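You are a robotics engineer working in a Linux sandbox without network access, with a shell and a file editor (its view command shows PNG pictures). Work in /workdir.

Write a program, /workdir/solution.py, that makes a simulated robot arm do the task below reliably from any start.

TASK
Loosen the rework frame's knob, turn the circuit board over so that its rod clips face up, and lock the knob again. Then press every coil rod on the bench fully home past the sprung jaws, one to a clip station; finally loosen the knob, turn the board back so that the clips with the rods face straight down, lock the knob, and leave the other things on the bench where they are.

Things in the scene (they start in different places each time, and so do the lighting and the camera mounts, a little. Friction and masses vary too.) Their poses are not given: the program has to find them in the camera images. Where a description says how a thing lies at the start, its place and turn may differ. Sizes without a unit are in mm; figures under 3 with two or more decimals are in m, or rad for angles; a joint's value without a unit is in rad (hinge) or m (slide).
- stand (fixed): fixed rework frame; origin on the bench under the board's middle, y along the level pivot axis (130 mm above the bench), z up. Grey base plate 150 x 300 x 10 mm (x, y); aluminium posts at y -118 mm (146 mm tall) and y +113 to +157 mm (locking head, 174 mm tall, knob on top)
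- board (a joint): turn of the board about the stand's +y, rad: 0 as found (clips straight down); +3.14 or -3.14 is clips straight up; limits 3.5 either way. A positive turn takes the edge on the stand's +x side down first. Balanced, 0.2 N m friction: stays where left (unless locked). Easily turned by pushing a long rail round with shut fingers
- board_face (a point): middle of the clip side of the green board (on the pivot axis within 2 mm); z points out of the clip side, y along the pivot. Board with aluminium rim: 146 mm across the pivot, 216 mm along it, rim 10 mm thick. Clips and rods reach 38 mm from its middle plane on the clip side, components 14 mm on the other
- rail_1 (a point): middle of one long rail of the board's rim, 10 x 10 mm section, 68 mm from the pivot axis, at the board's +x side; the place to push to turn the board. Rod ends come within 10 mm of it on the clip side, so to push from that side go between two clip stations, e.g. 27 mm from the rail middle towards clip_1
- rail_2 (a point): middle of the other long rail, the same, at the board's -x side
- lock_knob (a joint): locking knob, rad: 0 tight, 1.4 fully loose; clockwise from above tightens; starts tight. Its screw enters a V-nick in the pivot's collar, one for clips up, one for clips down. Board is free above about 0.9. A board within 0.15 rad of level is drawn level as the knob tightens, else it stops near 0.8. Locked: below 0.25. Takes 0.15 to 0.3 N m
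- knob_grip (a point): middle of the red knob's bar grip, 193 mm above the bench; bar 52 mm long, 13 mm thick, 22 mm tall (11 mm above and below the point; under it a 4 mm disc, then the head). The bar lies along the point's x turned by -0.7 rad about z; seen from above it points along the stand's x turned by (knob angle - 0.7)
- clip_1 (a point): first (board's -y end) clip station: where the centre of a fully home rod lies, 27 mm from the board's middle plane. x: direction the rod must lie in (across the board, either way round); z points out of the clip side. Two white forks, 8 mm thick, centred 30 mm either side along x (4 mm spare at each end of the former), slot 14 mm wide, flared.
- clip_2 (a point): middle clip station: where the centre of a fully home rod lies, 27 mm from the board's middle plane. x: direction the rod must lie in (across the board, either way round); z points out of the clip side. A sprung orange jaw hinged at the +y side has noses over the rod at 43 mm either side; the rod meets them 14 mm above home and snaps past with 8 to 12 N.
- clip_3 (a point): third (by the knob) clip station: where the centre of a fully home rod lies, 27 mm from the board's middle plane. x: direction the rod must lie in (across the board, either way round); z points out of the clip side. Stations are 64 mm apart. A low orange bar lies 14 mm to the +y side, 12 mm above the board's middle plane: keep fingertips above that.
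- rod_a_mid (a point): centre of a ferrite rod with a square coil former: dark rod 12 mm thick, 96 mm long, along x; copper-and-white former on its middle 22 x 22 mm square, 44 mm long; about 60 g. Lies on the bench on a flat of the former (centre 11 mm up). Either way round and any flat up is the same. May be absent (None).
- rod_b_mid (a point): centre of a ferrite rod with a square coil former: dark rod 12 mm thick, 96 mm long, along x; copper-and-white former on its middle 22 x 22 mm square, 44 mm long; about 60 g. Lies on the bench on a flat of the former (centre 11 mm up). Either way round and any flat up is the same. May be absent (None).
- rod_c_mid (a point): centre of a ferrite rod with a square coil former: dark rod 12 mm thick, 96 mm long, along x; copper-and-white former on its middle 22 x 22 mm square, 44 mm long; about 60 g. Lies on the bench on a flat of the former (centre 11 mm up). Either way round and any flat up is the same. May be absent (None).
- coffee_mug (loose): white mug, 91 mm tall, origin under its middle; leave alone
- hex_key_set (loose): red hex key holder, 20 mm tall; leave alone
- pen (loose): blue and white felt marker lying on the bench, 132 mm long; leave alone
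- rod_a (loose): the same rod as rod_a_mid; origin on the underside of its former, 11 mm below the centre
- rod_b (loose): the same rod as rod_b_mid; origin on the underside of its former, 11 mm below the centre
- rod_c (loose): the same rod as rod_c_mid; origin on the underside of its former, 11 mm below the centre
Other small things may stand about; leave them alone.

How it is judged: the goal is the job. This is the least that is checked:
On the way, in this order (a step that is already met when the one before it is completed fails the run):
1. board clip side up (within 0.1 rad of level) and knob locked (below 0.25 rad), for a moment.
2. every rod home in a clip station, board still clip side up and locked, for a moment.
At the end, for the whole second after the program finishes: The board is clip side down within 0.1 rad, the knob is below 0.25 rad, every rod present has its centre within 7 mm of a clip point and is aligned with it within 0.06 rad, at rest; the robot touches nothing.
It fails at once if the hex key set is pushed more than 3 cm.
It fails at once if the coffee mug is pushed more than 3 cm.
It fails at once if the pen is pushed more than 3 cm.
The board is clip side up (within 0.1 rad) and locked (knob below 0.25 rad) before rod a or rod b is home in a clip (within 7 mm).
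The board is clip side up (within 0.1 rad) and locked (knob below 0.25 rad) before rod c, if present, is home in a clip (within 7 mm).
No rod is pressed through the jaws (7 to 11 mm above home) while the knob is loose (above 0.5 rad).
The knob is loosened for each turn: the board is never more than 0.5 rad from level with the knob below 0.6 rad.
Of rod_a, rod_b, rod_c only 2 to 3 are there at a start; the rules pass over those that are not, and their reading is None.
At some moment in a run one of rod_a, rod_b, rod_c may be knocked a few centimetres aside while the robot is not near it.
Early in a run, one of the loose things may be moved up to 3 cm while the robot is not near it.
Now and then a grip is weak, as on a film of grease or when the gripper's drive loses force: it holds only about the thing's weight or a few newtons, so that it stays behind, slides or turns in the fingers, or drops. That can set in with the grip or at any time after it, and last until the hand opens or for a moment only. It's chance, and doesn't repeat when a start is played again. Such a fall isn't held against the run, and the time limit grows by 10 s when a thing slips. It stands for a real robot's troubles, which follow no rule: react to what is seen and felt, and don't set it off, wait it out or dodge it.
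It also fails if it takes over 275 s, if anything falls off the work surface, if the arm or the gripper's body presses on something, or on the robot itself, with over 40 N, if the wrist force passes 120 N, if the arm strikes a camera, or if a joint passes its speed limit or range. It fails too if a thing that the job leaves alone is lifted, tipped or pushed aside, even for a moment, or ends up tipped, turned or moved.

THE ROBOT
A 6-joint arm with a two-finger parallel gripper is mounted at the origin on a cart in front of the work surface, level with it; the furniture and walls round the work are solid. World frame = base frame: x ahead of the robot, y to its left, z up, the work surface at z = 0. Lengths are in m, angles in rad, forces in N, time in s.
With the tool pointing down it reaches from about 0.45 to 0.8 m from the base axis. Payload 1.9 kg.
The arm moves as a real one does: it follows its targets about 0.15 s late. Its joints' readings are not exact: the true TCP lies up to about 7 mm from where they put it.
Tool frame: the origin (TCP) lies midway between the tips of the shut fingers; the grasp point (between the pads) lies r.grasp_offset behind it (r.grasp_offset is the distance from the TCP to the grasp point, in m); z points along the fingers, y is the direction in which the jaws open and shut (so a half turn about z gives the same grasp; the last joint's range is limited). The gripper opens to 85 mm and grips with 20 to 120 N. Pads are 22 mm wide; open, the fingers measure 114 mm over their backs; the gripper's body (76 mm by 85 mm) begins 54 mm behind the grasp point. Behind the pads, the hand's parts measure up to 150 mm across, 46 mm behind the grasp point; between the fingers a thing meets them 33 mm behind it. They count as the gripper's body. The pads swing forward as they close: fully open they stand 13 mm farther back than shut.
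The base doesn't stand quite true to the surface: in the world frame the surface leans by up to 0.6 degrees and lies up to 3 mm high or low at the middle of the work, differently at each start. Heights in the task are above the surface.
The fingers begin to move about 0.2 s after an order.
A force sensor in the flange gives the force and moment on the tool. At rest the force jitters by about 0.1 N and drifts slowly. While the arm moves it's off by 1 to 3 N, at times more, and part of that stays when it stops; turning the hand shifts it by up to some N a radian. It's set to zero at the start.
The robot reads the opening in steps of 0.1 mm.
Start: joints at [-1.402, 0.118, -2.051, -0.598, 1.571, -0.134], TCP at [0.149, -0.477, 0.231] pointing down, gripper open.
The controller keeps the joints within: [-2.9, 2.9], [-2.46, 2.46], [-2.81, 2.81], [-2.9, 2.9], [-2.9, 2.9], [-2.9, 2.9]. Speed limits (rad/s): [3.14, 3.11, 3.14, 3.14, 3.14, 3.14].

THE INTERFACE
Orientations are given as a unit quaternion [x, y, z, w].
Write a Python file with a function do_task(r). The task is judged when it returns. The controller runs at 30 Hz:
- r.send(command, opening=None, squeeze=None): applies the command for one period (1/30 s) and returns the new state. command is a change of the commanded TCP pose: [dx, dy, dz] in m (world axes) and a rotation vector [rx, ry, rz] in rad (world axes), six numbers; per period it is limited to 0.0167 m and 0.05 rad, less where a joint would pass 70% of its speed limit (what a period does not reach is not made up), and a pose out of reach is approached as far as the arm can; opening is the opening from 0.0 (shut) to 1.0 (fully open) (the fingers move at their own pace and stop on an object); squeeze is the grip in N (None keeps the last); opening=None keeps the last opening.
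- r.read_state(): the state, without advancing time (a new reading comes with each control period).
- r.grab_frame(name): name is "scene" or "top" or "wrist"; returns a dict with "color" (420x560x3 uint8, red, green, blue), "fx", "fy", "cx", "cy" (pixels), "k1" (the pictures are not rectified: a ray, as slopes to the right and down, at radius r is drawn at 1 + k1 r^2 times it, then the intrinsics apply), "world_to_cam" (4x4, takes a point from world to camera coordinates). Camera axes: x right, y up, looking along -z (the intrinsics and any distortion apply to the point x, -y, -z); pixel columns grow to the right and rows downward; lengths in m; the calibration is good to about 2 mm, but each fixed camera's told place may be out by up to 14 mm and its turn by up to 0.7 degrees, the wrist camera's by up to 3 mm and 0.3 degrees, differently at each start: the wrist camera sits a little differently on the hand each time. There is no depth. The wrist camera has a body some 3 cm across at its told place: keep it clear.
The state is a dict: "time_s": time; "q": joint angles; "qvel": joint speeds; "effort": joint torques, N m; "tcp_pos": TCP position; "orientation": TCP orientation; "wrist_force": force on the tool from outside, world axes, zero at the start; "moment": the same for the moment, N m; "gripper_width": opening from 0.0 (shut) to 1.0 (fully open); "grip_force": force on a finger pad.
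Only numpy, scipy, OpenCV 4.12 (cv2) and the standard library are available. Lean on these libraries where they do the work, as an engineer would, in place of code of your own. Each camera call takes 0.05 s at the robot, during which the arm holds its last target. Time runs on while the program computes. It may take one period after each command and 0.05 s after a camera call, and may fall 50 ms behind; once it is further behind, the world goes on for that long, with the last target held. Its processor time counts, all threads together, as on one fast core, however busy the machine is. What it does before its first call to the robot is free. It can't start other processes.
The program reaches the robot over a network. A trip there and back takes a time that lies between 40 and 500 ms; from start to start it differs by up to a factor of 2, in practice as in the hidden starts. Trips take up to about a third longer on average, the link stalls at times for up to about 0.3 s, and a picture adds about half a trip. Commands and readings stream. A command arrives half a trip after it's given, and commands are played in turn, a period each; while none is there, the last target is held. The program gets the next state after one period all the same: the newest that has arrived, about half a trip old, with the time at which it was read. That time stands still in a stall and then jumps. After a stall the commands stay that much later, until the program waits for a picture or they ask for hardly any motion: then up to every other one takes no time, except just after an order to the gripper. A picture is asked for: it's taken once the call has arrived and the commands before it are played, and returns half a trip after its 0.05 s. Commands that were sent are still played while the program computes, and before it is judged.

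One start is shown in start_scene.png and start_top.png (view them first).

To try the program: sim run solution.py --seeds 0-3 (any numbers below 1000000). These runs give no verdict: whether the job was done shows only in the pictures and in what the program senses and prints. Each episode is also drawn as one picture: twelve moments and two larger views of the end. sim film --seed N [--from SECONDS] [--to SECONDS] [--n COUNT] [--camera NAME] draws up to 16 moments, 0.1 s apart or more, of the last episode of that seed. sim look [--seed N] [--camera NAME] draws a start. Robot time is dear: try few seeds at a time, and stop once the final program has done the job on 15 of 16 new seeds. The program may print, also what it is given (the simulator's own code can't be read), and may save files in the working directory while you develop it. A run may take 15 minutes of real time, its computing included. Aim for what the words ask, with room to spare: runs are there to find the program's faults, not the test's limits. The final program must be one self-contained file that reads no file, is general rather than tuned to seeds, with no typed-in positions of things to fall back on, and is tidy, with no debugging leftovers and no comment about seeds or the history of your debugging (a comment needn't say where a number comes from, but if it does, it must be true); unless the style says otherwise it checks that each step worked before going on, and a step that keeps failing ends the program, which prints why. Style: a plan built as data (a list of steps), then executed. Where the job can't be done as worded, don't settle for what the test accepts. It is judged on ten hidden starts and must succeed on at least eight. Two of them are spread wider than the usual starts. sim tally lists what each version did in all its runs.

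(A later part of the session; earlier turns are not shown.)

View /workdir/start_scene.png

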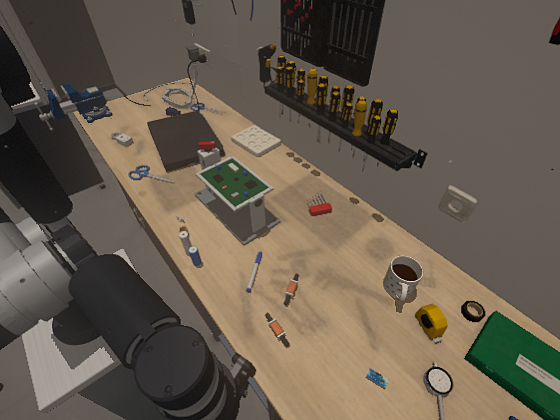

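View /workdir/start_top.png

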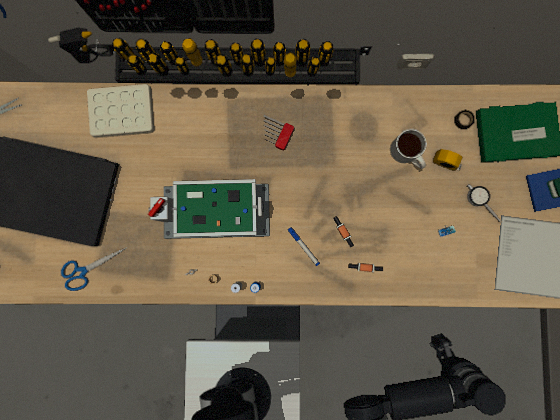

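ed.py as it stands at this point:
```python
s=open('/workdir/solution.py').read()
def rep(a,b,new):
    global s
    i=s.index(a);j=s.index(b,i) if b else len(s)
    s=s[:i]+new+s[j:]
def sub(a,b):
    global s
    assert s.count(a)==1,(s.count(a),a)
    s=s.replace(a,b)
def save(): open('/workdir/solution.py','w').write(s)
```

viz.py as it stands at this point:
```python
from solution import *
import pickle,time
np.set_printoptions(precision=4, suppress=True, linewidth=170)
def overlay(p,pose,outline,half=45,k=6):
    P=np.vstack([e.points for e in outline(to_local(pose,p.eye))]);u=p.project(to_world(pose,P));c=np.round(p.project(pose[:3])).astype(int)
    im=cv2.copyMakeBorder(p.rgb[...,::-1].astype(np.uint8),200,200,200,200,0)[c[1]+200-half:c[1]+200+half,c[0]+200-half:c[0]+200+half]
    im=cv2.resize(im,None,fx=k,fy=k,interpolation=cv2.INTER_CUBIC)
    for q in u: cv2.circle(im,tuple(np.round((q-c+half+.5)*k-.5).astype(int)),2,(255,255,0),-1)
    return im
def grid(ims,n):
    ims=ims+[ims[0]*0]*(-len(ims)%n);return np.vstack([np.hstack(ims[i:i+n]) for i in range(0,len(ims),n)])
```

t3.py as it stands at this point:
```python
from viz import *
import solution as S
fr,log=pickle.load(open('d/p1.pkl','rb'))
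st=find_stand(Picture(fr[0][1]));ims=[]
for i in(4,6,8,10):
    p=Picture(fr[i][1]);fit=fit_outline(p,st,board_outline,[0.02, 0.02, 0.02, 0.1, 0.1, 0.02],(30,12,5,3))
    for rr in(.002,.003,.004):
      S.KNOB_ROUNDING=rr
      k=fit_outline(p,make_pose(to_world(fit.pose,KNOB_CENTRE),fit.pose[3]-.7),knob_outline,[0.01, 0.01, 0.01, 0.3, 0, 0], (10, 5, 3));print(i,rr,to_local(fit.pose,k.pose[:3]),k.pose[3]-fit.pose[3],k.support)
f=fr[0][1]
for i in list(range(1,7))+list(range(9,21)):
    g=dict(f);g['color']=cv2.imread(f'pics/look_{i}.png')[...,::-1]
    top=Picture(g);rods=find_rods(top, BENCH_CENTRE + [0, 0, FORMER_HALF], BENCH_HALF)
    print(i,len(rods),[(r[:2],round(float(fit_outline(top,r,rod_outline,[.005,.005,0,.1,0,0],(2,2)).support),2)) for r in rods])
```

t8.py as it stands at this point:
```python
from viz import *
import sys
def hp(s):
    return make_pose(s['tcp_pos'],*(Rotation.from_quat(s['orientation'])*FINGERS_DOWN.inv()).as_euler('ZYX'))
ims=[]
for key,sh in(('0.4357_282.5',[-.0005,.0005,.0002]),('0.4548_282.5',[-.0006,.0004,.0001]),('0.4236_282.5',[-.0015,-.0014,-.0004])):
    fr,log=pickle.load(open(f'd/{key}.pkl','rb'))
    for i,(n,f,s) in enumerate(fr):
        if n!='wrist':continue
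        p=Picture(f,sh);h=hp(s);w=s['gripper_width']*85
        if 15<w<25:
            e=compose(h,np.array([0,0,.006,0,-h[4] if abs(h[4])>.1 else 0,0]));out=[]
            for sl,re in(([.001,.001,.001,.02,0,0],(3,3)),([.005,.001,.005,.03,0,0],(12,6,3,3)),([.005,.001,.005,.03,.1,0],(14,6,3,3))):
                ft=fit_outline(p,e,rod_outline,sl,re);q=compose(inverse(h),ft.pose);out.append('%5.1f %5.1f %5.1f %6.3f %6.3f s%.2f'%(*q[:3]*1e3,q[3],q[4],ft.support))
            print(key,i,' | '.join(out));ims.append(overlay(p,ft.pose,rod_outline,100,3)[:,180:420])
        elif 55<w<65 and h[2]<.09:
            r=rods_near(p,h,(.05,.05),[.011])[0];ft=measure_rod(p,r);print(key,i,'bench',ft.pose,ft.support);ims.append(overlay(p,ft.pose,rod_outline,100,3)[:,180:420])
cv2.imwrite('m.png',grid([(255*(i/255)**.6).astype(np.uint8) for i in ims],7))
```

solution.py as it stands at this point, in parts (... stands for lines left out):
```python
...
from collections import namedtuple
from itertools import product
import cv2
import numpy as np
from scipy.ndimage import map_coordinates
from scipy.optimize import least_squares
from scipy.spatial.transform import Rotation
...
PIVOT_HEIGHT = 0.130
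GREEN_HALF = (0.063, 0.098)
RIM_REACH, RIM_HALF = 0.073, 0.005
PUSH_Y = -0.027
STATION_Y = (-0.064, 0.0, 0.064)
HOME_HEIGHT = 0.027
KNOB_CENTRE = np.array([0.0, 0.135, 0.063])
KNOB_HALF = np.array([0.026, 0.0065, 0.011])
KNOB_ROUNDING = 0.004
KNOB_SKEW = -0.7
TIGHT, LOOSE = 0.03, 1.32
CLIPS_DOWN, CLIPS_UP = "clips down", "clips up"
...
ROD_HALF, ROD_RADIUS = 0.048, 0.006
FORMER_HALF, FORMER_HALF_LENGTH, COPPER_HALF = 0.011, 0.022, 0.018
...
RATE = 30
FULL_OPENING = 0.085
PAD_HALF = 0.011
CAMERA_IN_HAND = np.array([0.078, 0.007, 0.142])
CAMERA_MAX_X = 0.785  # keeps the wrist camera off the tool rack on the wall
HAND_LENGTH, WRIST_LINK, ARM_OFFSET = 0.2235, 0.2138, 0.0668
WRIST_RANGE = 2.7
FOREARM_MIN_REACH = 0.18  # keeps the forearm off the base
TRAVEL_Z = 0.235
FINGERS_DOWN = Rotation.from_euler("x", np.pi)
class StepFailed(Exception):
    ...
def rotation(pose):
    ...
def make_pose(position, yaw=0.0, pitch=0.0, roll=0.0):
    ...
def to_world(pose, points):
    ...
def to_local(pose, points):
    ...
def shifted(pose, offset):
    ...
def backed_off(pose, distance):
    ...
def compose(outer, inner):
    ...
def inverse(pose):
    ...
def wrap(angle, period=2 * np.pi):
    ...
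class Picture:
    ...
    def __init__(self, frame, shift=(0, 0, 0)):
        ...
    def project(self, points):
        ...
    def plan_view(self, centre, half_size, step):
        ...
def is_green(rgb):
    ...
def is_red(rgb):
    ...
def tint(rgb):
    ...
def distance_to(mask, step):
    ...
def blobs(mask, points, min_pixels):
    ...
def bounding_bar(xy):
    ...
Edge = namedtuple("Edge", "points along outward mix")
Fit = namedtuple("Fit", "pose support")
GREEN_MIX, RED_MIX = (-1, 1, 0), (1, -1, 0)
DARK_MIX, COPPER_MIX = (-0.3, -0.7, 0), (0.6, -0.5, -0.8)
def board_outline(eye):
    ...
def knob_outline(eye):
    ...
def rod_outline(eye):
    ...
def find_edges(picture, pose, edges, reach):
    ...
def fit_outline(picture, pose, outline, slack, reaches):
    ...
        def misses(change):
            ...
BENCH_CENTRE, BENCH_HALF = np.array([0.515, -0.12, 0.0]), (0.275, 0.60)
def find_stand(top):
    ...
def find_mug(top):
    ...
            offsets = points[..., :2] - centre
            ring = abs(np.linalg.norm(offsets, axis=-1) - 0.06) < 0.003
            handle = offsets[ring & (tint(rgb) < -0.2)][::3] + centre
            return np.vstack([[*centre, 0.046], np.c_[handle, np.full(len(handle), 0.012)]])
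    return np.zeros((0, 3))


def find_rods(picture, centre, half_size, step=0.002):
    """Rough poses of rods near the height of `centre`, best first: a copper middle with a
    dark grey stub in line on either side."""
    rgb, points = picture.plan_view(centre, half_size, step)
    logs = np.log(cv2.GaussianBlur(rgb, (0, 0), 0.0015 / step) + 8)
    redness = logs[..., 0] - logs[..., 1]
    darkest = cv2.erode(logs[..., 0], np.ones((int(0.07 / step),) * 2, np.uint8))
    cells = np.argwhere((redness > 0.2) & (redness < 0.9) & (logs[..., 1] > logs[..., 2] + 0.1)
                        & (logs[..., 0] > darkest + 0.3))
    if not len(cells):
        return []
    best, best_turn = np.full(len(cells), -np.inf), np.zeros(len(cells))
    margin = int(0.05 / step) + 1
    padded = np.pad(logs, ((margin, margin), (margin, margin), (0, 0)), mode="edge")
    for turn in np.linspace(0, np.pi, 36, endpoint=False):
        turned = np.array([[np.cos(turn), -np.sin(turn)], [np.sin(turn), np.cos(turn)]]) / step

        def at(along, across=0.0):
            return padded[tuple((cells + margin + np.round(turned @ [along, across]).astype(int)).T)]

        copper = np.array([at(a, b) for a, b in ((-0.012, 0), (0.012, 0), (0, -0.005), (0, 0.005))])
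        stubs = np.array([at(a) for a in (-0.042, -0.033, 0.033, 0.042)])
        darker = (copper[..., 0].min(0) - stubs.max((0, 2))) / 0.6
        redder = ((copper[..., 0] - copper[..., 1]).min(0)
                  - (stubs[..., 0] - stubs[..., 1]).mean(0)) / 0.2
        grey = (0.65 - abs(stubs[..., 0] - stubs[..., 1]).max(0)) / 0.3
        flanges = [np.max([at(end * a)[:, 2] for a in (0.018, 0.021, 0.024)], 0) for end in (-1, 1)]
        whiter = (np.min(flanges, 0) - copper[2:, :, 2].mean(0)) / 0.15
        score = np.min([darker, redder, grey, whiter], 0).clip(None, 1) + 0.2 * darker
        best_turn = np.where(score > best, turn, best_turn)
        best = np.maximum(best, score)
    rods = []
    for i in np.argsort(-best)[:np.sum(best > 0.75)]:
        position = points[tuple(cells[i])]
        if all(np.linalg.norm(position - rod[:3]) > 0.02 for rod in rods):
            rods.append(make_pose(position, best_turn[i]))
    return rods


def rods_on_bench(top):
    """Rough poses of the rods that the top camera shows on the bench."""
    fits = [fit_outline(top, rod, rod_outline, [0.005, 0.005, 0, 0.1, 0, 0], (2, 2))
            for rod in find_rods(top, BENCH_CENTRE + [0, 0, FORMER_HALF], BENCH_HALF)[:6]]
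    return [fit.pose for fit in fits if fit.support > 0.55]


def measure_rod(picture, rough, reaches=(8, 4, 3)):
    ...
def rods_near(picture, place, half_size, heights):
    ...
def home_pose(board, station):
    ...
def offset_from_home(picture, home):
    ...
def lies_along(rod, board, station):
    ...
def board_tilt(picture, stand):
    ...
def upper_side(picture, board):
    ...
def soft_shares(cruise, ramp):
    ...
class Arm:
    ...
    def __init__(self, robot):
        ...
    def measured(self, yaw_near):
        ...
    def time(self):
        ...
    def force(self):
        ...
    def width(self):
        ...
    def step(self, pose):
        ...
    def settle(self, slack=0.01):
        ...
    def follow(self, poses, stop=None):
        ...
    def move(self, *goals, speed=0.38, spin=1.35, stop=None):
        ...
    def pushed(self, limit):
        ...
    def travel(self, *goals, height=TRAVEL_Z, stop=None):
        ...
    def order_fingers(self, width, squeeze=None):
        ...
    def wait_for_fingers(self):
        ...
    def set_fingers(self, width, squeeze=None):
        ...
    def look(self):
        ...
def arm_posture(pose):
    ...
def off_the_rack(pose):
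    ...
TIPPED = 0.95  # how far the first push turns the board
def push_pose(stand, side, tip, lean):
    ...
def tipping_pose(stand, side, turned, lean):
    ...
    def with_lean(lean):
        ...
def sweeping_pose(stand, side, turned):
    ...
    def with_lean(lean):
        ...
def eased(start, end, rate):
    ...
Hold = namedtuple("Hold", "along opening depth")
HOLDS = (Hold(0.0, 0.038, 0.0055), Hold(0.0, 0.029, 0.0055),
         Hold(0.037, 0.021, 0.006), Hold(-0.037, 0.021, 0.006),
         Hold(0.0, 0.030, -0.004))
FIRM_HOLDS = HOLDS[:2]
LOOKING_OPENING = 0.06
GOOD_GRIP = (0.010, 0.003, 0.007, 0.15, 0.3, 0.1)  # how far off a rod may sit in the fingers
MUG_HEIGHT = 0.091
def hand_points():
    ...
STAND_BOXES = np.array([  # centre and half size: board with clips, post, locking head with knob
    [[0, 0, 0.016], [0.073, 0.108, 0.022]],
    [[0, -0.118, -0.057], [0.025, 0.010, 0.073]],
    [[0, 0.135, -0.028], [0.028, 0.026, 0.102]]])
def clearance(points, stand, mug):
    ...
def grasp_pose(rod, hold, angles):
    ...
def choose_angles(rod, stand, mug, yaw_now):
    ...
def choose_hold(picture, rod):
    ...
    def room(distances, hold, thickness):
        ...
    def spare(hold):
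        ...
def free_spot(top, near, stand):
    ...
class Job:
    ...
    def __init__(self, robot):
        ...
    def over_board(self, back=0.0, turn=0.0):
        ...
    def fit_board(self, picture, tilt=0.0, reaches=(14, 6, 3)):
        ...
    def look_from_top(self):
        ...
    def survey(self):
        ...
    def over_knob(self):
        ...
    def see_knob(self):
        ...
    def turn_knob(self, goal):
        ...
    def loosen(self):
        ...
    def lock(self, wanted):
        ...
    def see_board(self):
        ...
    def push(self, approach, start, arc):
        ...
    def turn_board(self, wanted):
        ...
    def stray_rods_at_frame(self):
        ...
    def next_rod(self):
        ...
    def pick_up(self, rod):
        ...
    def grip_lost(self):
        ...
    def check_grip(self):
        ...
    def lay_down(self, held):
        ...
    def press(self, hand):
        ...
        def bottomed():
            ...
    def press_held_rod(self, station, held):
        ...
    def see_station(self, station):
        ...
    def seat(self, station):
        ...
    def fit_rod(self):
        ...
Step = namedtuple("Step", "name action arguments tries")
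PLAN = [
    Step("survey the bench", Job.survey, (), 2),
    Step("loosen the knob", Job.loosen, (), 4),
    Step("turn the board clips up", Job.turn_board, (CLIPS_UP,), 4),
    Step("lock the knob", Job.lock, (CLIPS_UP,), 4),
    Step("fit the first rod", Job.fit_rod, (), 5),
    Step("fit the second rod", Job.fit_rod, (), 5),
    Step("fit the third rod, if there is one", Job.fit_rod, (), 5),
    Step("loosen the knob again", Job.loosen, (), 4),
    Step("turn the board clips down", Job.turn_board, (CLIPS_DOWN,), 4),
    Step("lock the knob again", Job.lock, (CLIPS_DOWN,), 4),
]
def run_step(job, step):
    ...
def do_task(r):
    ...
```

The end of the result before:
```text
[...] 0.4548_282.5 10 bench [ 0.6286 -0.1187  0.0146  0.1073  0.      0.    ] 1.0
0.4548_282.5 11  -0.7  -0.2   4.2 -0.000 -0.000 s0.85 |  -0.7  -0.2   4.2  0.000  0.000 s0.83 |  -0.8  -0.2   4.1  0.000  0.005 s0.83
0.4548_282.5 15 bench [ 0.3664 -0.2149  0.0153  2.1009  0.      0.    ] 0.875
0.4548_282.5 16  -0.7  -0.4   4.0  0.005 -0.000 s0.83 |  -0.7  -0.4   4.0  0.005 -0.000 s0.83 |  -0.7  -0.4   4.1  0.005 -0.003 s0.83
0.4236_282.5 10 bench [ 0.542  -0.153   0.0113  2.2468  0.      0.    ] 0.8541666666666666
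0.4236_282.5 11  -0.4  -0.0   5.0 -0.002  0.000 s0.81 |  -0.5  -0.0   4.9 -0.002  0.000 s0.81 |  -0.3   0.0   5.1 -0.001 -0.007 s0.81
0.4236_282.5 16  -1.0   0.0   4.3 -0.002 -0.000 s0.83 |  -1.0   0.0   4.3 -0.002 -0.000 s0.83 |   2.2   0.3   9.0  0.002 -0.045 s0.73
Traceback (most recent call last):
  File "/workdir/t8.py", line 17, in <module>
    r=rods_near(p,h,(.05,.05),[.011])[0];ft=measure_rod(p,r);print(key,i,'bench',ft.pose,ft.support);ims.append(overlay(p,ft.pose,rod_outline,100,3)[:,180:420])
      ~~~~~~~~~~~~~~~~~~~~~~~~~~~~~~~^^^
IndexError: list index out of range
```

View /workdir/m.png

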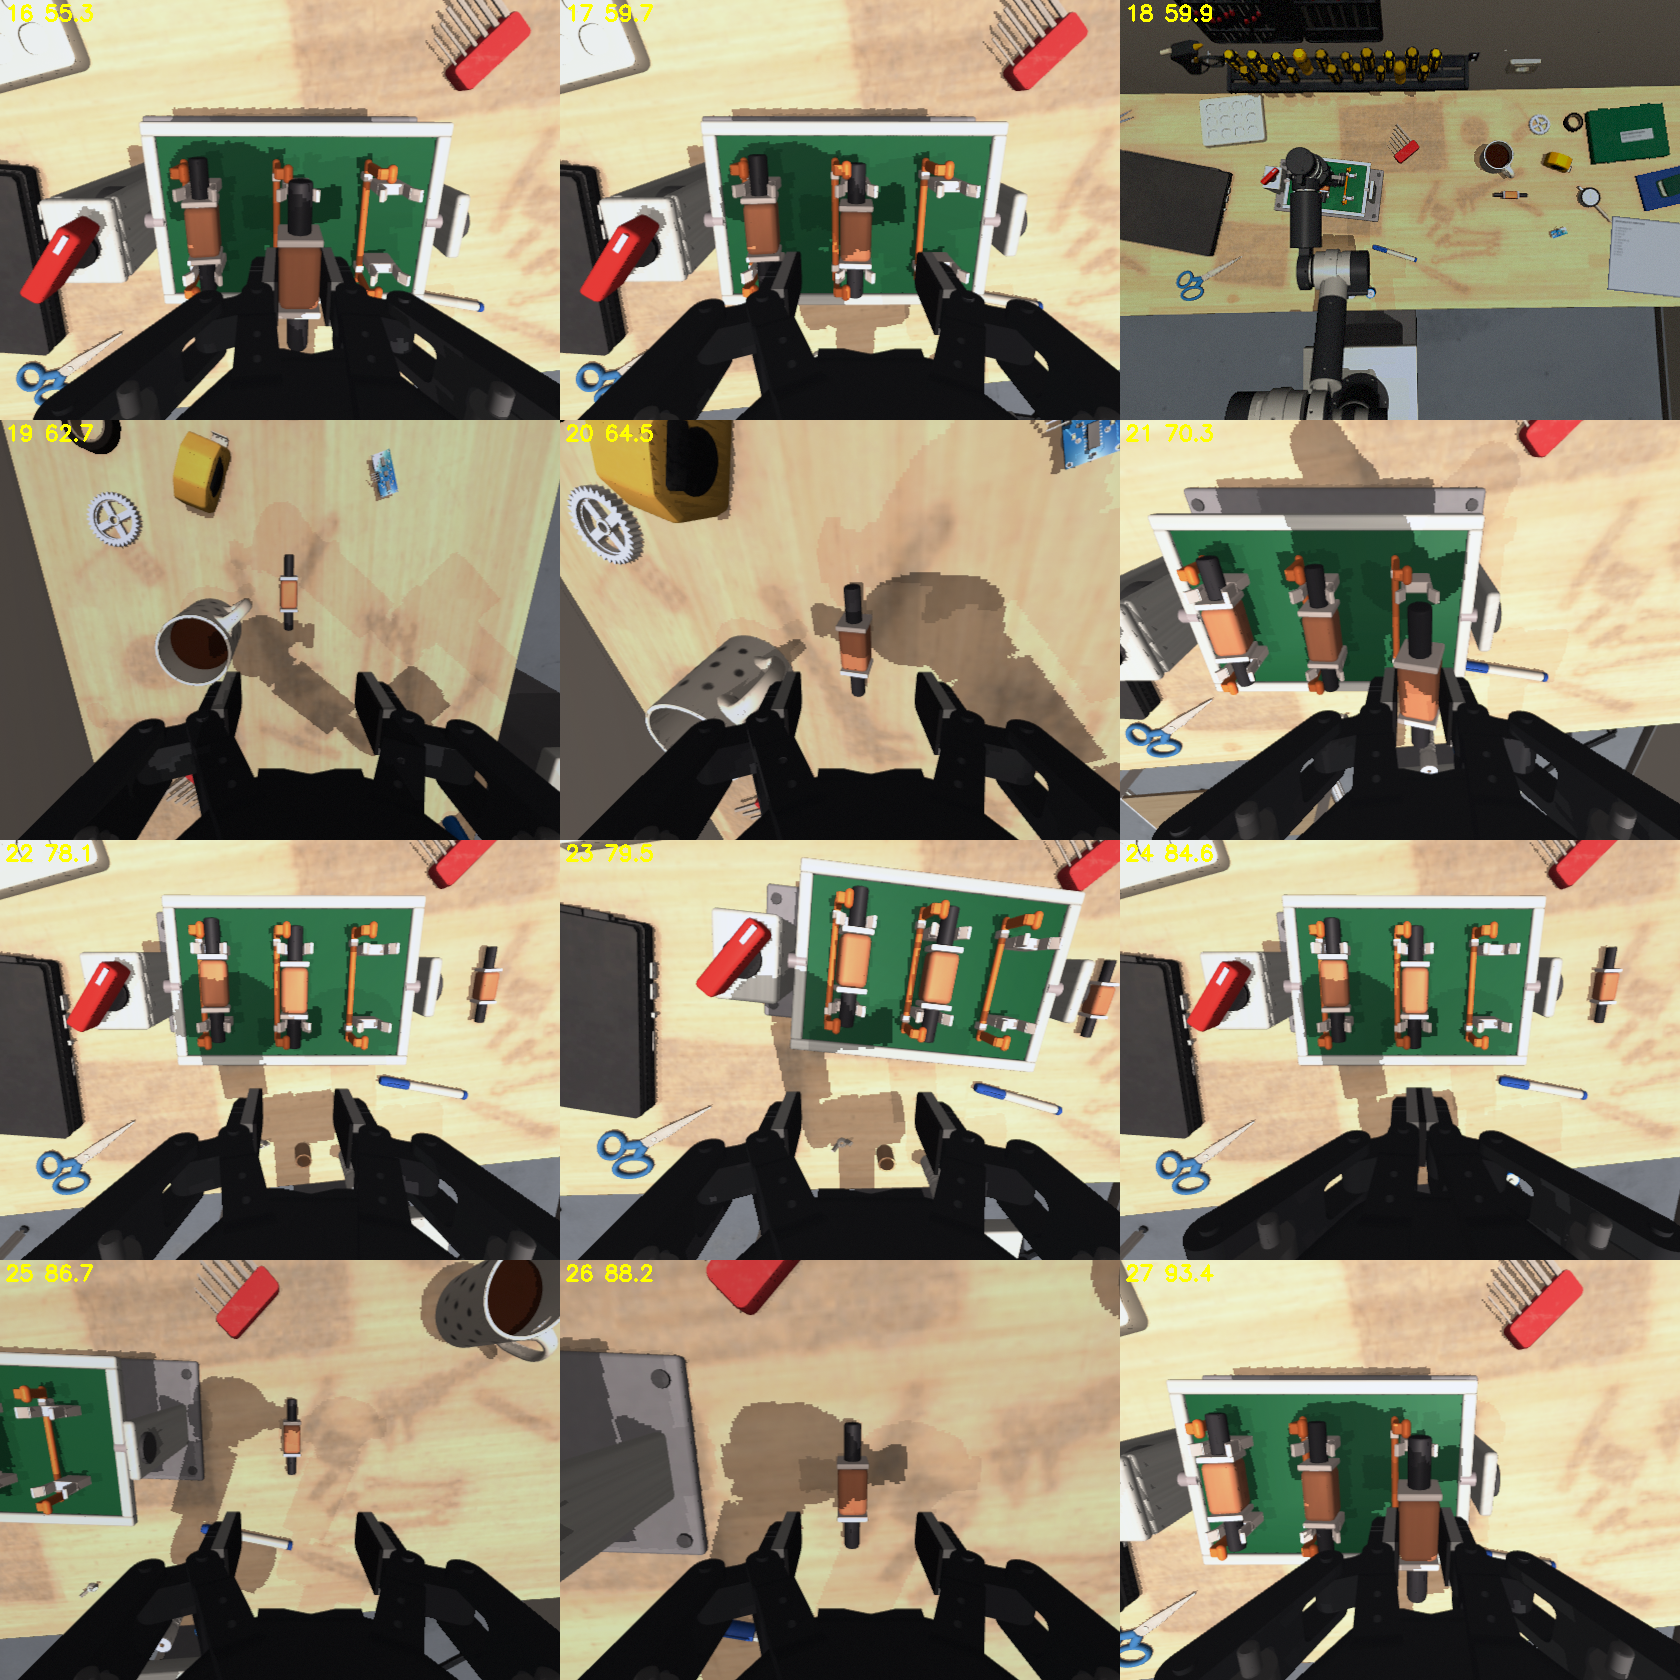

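```bash
cd /workdir; python3 - <<'E'
from ed import *
rep("def find_rods","def rods_on_bench",'''def find_rods(picture, centre, half_size, step=0.002):
    """Rough poses of rods near the height of `centre`, best first: a copper middle between
    white flanges, with a dark grey stub in line on either side."""
    rgb, points = picture.plan_view(centre, half_size, step)
    logs = np.log(cv2.GaussianBlur(rgb, (0, 0), 0.0015 / step) + 8)
    red, green, blue = np.moveaxis(logs, -1, 0)
    cells = np.argwhere((red - blue > 0.55) & (abs(red - green - 0.53) < 0.35) & (green > blue + 0.1))
    if not len(cells):
        return []
    margin = int(0.05 / step) + 1
    padded = np.pad(logs, ((margin, margin), (margin, margin), (0, 0)), mode="edge")
    turns, scores = np.linspace(0, np.pi, 36, endpoint=False), []
    for turn in turns:
        to_cells = np.array([[np.cos(turn), np.sin(turn)], [-np.sin(turn), np.cos(turn)]]) / step

        def at(along, across=(0.0,)):
            """Log red, green and blue at places on the rod, for a rod centred on every cell."""
            offsets = np.round(np.array(list(product(along, across))) @ to_cells).astype(int)
            where = cells + margin + offsets[:, None]
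            return np.moveaxis(padded[where[..., 0], where[..., 1]], -1, 0)

        copper, stubs = at((-0.011, 0.011), (-0.004, 0.004)), at((-0.042, -0.034, 0.034, 0.042))
        beside = at((-0.042, -0.034, 0.034, 0.042), (-0.013, 0.013))[1].reshape(4, 2, -1).max(1)
        flanges = at((-0.024, -0.021, -0.018, 0.018, 0.021, 0.024))
        warmth = (copper[0] - copper[2]).min(0)
        warmer = (warmth - (stubs[0] - stubs[2]).max(0)) / 0.45
        whiter = (warmth - (flanges[0] - flanges[2]).reshape(2, 3, -1).min(1).max(0)) / 0.3
        darker = (np.maximum(beside, copper[0].mean(0)) - stubs.max(0)).min(0) / 0.5
        grey = (0.55 - abs(stubs[0] - stubs[1]).max(0)) / 0.25
        scores.append(np.min([warmer, whiter, darker, grey], 0).clip(None, 1) + 0.1 * (warmer + darker))
    best, best_turn = np.max(scores, 0), turns[np.argmax(scores, 0)]
    rods = []
    for i in np.argsort(-best)[:np.sum(best > 0.8)]:
        position = points[tuple(cells[i])]
        if all(np.linalg.norm(position - rod[:3]) > 0.02 for rod in rods):
            rods.append(make_pose(position, best_turn[i]))
    return rods


''')
save()
E
cat > t9.py <<'E'
from viz import *
def hp(s):
    return make_pose(s['tcp_pos'],*(Rotation.from_quat(s['orientation'])*FINGERS_DOWN.inv()).as_euler('ZYX'))
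f=pickle.load(open('d/p1.pkl','rb'))[0][0][1]
for i in list(range(1,7))+list(range(9,21)):
    g=dict(f);g['color']=cv2.imread(f'pics/look_{i}.png')[...,::-1]
    top=Picture(g);t=time.time();c=find_rods(top, BENCH_CENTRE + [0, 0, FORMER_HALF], BENCH_HALF)
    print(i,[round(float(fit_outline(top, rod, rod_outline, [0.005, 0.005, 0, 0.1, 0, 0], (2, 2)).support),2) for rod in c],round(time.time()-t,2))
for key,st in(('0.4357_282.5',[0.6206, 0.0582, 0.1337, 0.0372,0,0]),('0.4548_282.5',[ 0.5109,  0.0398,  0.1337, -0.261,0,0]),('0.4236_282.5',[ 0.5946,  0.0664,  0.133 , -0.1425,0,0])):
    fr,log=pickle.load(open(f'd/{key}.pkl','rb'));st=np.array(st)
    for i,(n,f,s) in enumerate(fr):
        p=Picture(f);h=hp(s);w=s['gripper_width']*85
        if n=='top': print(key,i,'top',len(rods_on_bench(p)))
        elif 55<w<65 and to_local(st,h[:3])[1]<-.15:
            c=find_rods(p,np.r_[h[:2],.011],(.11,.11));print(key,i,'z%.2f'%h[2],[(r[:2],measure_rod(p,r)) for r in c])
        elif abs(h[2]-.259)<.004 and 5<i<len(fr)-3:
            print(key,i,'board',[(to_local(st,r[:3]),[(to_local(st,m.pose[:3]),m.pose[4],m.support) for m in [measure_rod(p,r)]]) for z in (.015,.045) for r in find_rods(p,st[:3]+[0,0,z],(.1,.13))])
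E
python3 t9.py | sed 's/array//g;s/np.float64//g'; python3 t8.py | tail -6
```

View /workdir/m.png

```text
1 [0.98, 0.92, 0.9, 0.42, 0.58, 0.46, 0.25, 0.38] 3.87
2 [0.88, 0.92, 0.38, 0.52] 0.41
3 [1.0, 1.0, 1.0, 0.21] 0.34
4 [1.0, 1.0, 0.27, 0.31] 0.35
5 [1.0, 0.96, 1.0, 0.35, 0.52] 0.42
6 [1.0, 1.0, 1.0] 0.34
9 [1.0, 1.0, 1.0, 0.38, 0.21] 0.5
10 [1.0, 1.0, 1.0, 0.35, 0.42] 1.16
11 [1.0, 1.0, 0.98, 0.38, 0.44] 0.88
12 [1.0, 1.0, 0.27] 0.69
13 [1.0, 1.0, 1.0, 0.48, 0.29, 0.29, 0.35] 0.57
14 [1.0, 1.0, 1.0, 0.4, 0.52] 0.46
15 [1.0, 1.0, 1.0, 0.4] 0.4
16 [1.0, 0.98, 0.88, 0.29] 0.54
17 [0.88, 1.0, 0.92] 0.33
18 [0.98, 1.0, 1.0, 0.52, 0.4] 0.65
19 [0.9, 1.0, 1.0] 5.11
20 [1.0, 1.0, 0.31] 0.4
0.4357_282.5 0 top 3
0.4357_282.5 8 top 3
0.4357_282.5 9 z0.24 [(([ 0.5505, -0.1613]), Fit(pose=([ 0.5472, -0.1652,  0.0152,  1.3002,  0.    ,  0.    ]), support=(1.0)))]
0.4357_282.5 10 z0.07 [(([ 0.5497, -0.1589]), Fit(pose=([ 0.5465, -0.1641,  0.0126,  1.2985,  0.    ,  0.    ]), support=(0.9583333333333334)))]
0.4357_282.5 13 top 2
0.4357_282.5 14 z0.24 [(([ 0.4062, -0.1475]), Fit(pose=([ 0.406 , -0.1453,  0.0128,  0.8085,  0.    ,  0.    ]), support=(1.0)))]
0.4357_282.5 15 z0.07 [(([ 0.4023, -0.1472]), Fit(pose=([ 0.406 , -0.1445,  0.011 ,  0.8062,  0.    ,  0.    ]), support=(0.9791666666666666)))]
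0.4357_282.5 16 z0.23 [(([ 0.5196, -0.1971]), Fit(pose=([ 0.5211, -0.1972,  0.0156,  0.8094,  0.    ,  0.    ]), support=(0.9375)))]
0.4357_282.5 17 z0.07 [(([ 0.5215, -0.1991]), Fit(pose=([ 0.5206, -0.197 ,  0.0119,  0.8061,  0.    ,  0.    ]), support=(0.875)))]
0.4357_282.5 20 top 1
0.4357_282.5 21 z0.24 [(([ 0.5263, -0.3067]), Fit(pose=([ 0.5266, -0.3078,  0.0131,  2.7592,  0.    ,  0.    ]), support=(0.9166666666666666)))]
0.4357_282.5 22 z0.07 [(([ 0.5253, -0.3064]), Fit(pose=([ 0.5261, -0.3069,  0.0109,  2.7562,  0.    ,  0.    ]), support=(1.0)))]
0.4548_282.5 0 top 2
0.4548_282.5 8 top 2
0.4548_282.5 13 top 1
0.4548_282.5 14 z0.24 [(([ 0.365 , -0.2155]), Fit(pose=([ 0.3658, -0.2155,  0.0158,  2.0992,  0.    ,  0.    ]), support=(0.875)))]
0.4548_282.5 15 z0.07 [(([ 0.3648, -0.2106]), Fit(pose=([ 0.3656, -0.2148,  0.0154,  2.1009,  0.    ,  0.    ]), support=(0.875)))]
0.4548_282.5 18 top 0
0.4236_282.5 0 top 3
0.4236_282.5 8 top 3
0.4236_282.5 9 z0.24 [(([ 0.5453, -0.1568]), Fit(pose=([ 0.5426, -0.156 ,  0.0133,  2.25  ,  0.    ,  0.    ]), support=(1.0))), (([ 0.5213, -0.2308]), Fit(pose=([ 0.5238, -0.233 ,  0.0214,  0.0284, -0.0815,  0.    ]), support=(0.8958333333333334)))]
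0.4236_282.5 10 z0.07 [(([ 0.5417, -0.1506]), Fit(pose=([ 0.5418, -0.155 ,  0.0113,  2.2468,  0.    ,  0.    ]), support=(0.8541666666666666))), (([ 0.5177, -0.2306]), Fit(pose=([ 0.521 , -0.233 ,  0.0106,  0.0205,  0.    ,  0.    ]), support=(0.8333333333333334)))]
0.4236_282.5 13 top 2
0.4236_282.5 14 z0.24 [(([ 0.5234, -0.2325]), Fit(pose=([ 0.5253, -0.2336,  0.0181,  0.0131, -0.05  ,  0.    ]), support=(0.9166666666666666)))]
0.4236_282.5 15 z0.09 [(([ 0.5223, -0.231 ]), Fit(pose=([ 0.5232, -0.2329,  0.0104,  0.0189,  0.    ,  0.    ]), support=(0.8125)))]
0.4236_282.5 18 top 2
0.4236_282.5 19 z0.24 [(([ 0.5682, -0.4451]), Fit(pose=([ 0.5678, -0.4455,  0.0115,  1.5336,  0.    ,  0.    ]), support=(0.8541666666666666))), (([ 0.6702, -0.3611]), Fit(pose=([ 0.6612, -0.3695,  0.0265,  0.858 ,  0.    ,  0.    ]), support=(0.3125)))]
0.4236_282.5 20 z0.07 [(([ 0.5684, -0.4391]), Fit(pose=([ 0.5677, -0.444 ,  0.0087,  1.5316,  0.    ,  0.    ]), support=(0.7708333333333334)))]
0.4236_282.5 22 board [(([ 0.0028, -0.0057,  0.015 ]), [(([ 0.0016, -0.0025,  0.0291]), (0.0), (0.6875))]), (([0.007 , 0.0636, 0.015 ]), [(([0.0068, 0.0606, 0.0297]), (0.0), (0.7916666666666666))]), (([ 0.0025, -0.0037,  0.045 ]), [(([ 0.0016, -0.0024,  0.0292]), (0.0), (0.7083333333333334))]), (([0.0062, 0.0554, 0.045 ]), [(([0.0101, 0.0563, 0.0492]), (0.1972613236654725), (0.75))])]
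0.4236_282.5 24 board [(([ 0.0028, -0.0057,  0.015 ]), [(([ 0.0016, -0.0023,  0.0292]), (0.0), (0.6875))]), (([0.0093, 0.0619, 0.015 ]), [(([0.0068, 0.0607, 0.0293]), (0.0), (0.8125))]), (([ 0.0025, -0.0037,  0.045 ]), [(([ 0.0016, -0.0023,  0.0293]), (0.0), (0.7083333333333334))]), (([0.0062, 0.0554, 0.045 ]), [(([0.0101, 0.0565, 0.0492]), (0.2026597772148139), (0.7083333333333334))])]
0.4236_282.5 25 z0.24 [(([ 0.548 , -0.1846]), Fit(pose=([ 0.551 , -0.1848,  0.0144,  3.036 ,  0.    ,  0.    ]), support=(0.9375)))]
0.4236_282.5 26 z0.07 [(([ 0.5464, -0.182 ]), Fit(pose=([ 0.5499, -0.1839,  0.0108,  3.0386,  0.    ,  0.    ]), support=(0.8125)))]
0.4236_282.5 11  -0.4  -0.0   5.0 -0.002  0.000 s0.81 |  -0.5  -0.0   4.9 -0.002  0.000 s0.81 |  -0.3   0.0   5.1 -0.001 -0.007 s0.81
0.4236_282.5 16  -1.0   0.0   4.3 -0.002 -0.000 s0.83 |  -1.0   0.0   4.3 -0.002 -0.000 s0.83 |   2.2   0.3   9.0  0.002 -0.045 s0.73
0.4236_282.5 20 bench [ 0.5691 -0.4428  0.0096  1.5315  0.      0.    ] 0.7708333333333334
0.4236_282.5 21   0.1  -1.5   4.0  0.041 -0.239 s0.48 |   5.2  -1.2  10.1  0.040 -0.239 s0.42 |   7.3  -0.3  12.5  0.063 -0.328 s0.50
0.4236_282.5 26 bench [ 0.5486 -0.1822  0.0109  3.0385  0.      0.    ] 0.8333333333333334
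0.4236_282.5 27   1.7   0.1   4.2 -0.002 -0.000 s0.65 |   0.3  -0.1  -0.3 -0.002 -0.000 s0.85 |   0.3  -0.1  -0.3 -0.002  0.001 s0.85
```

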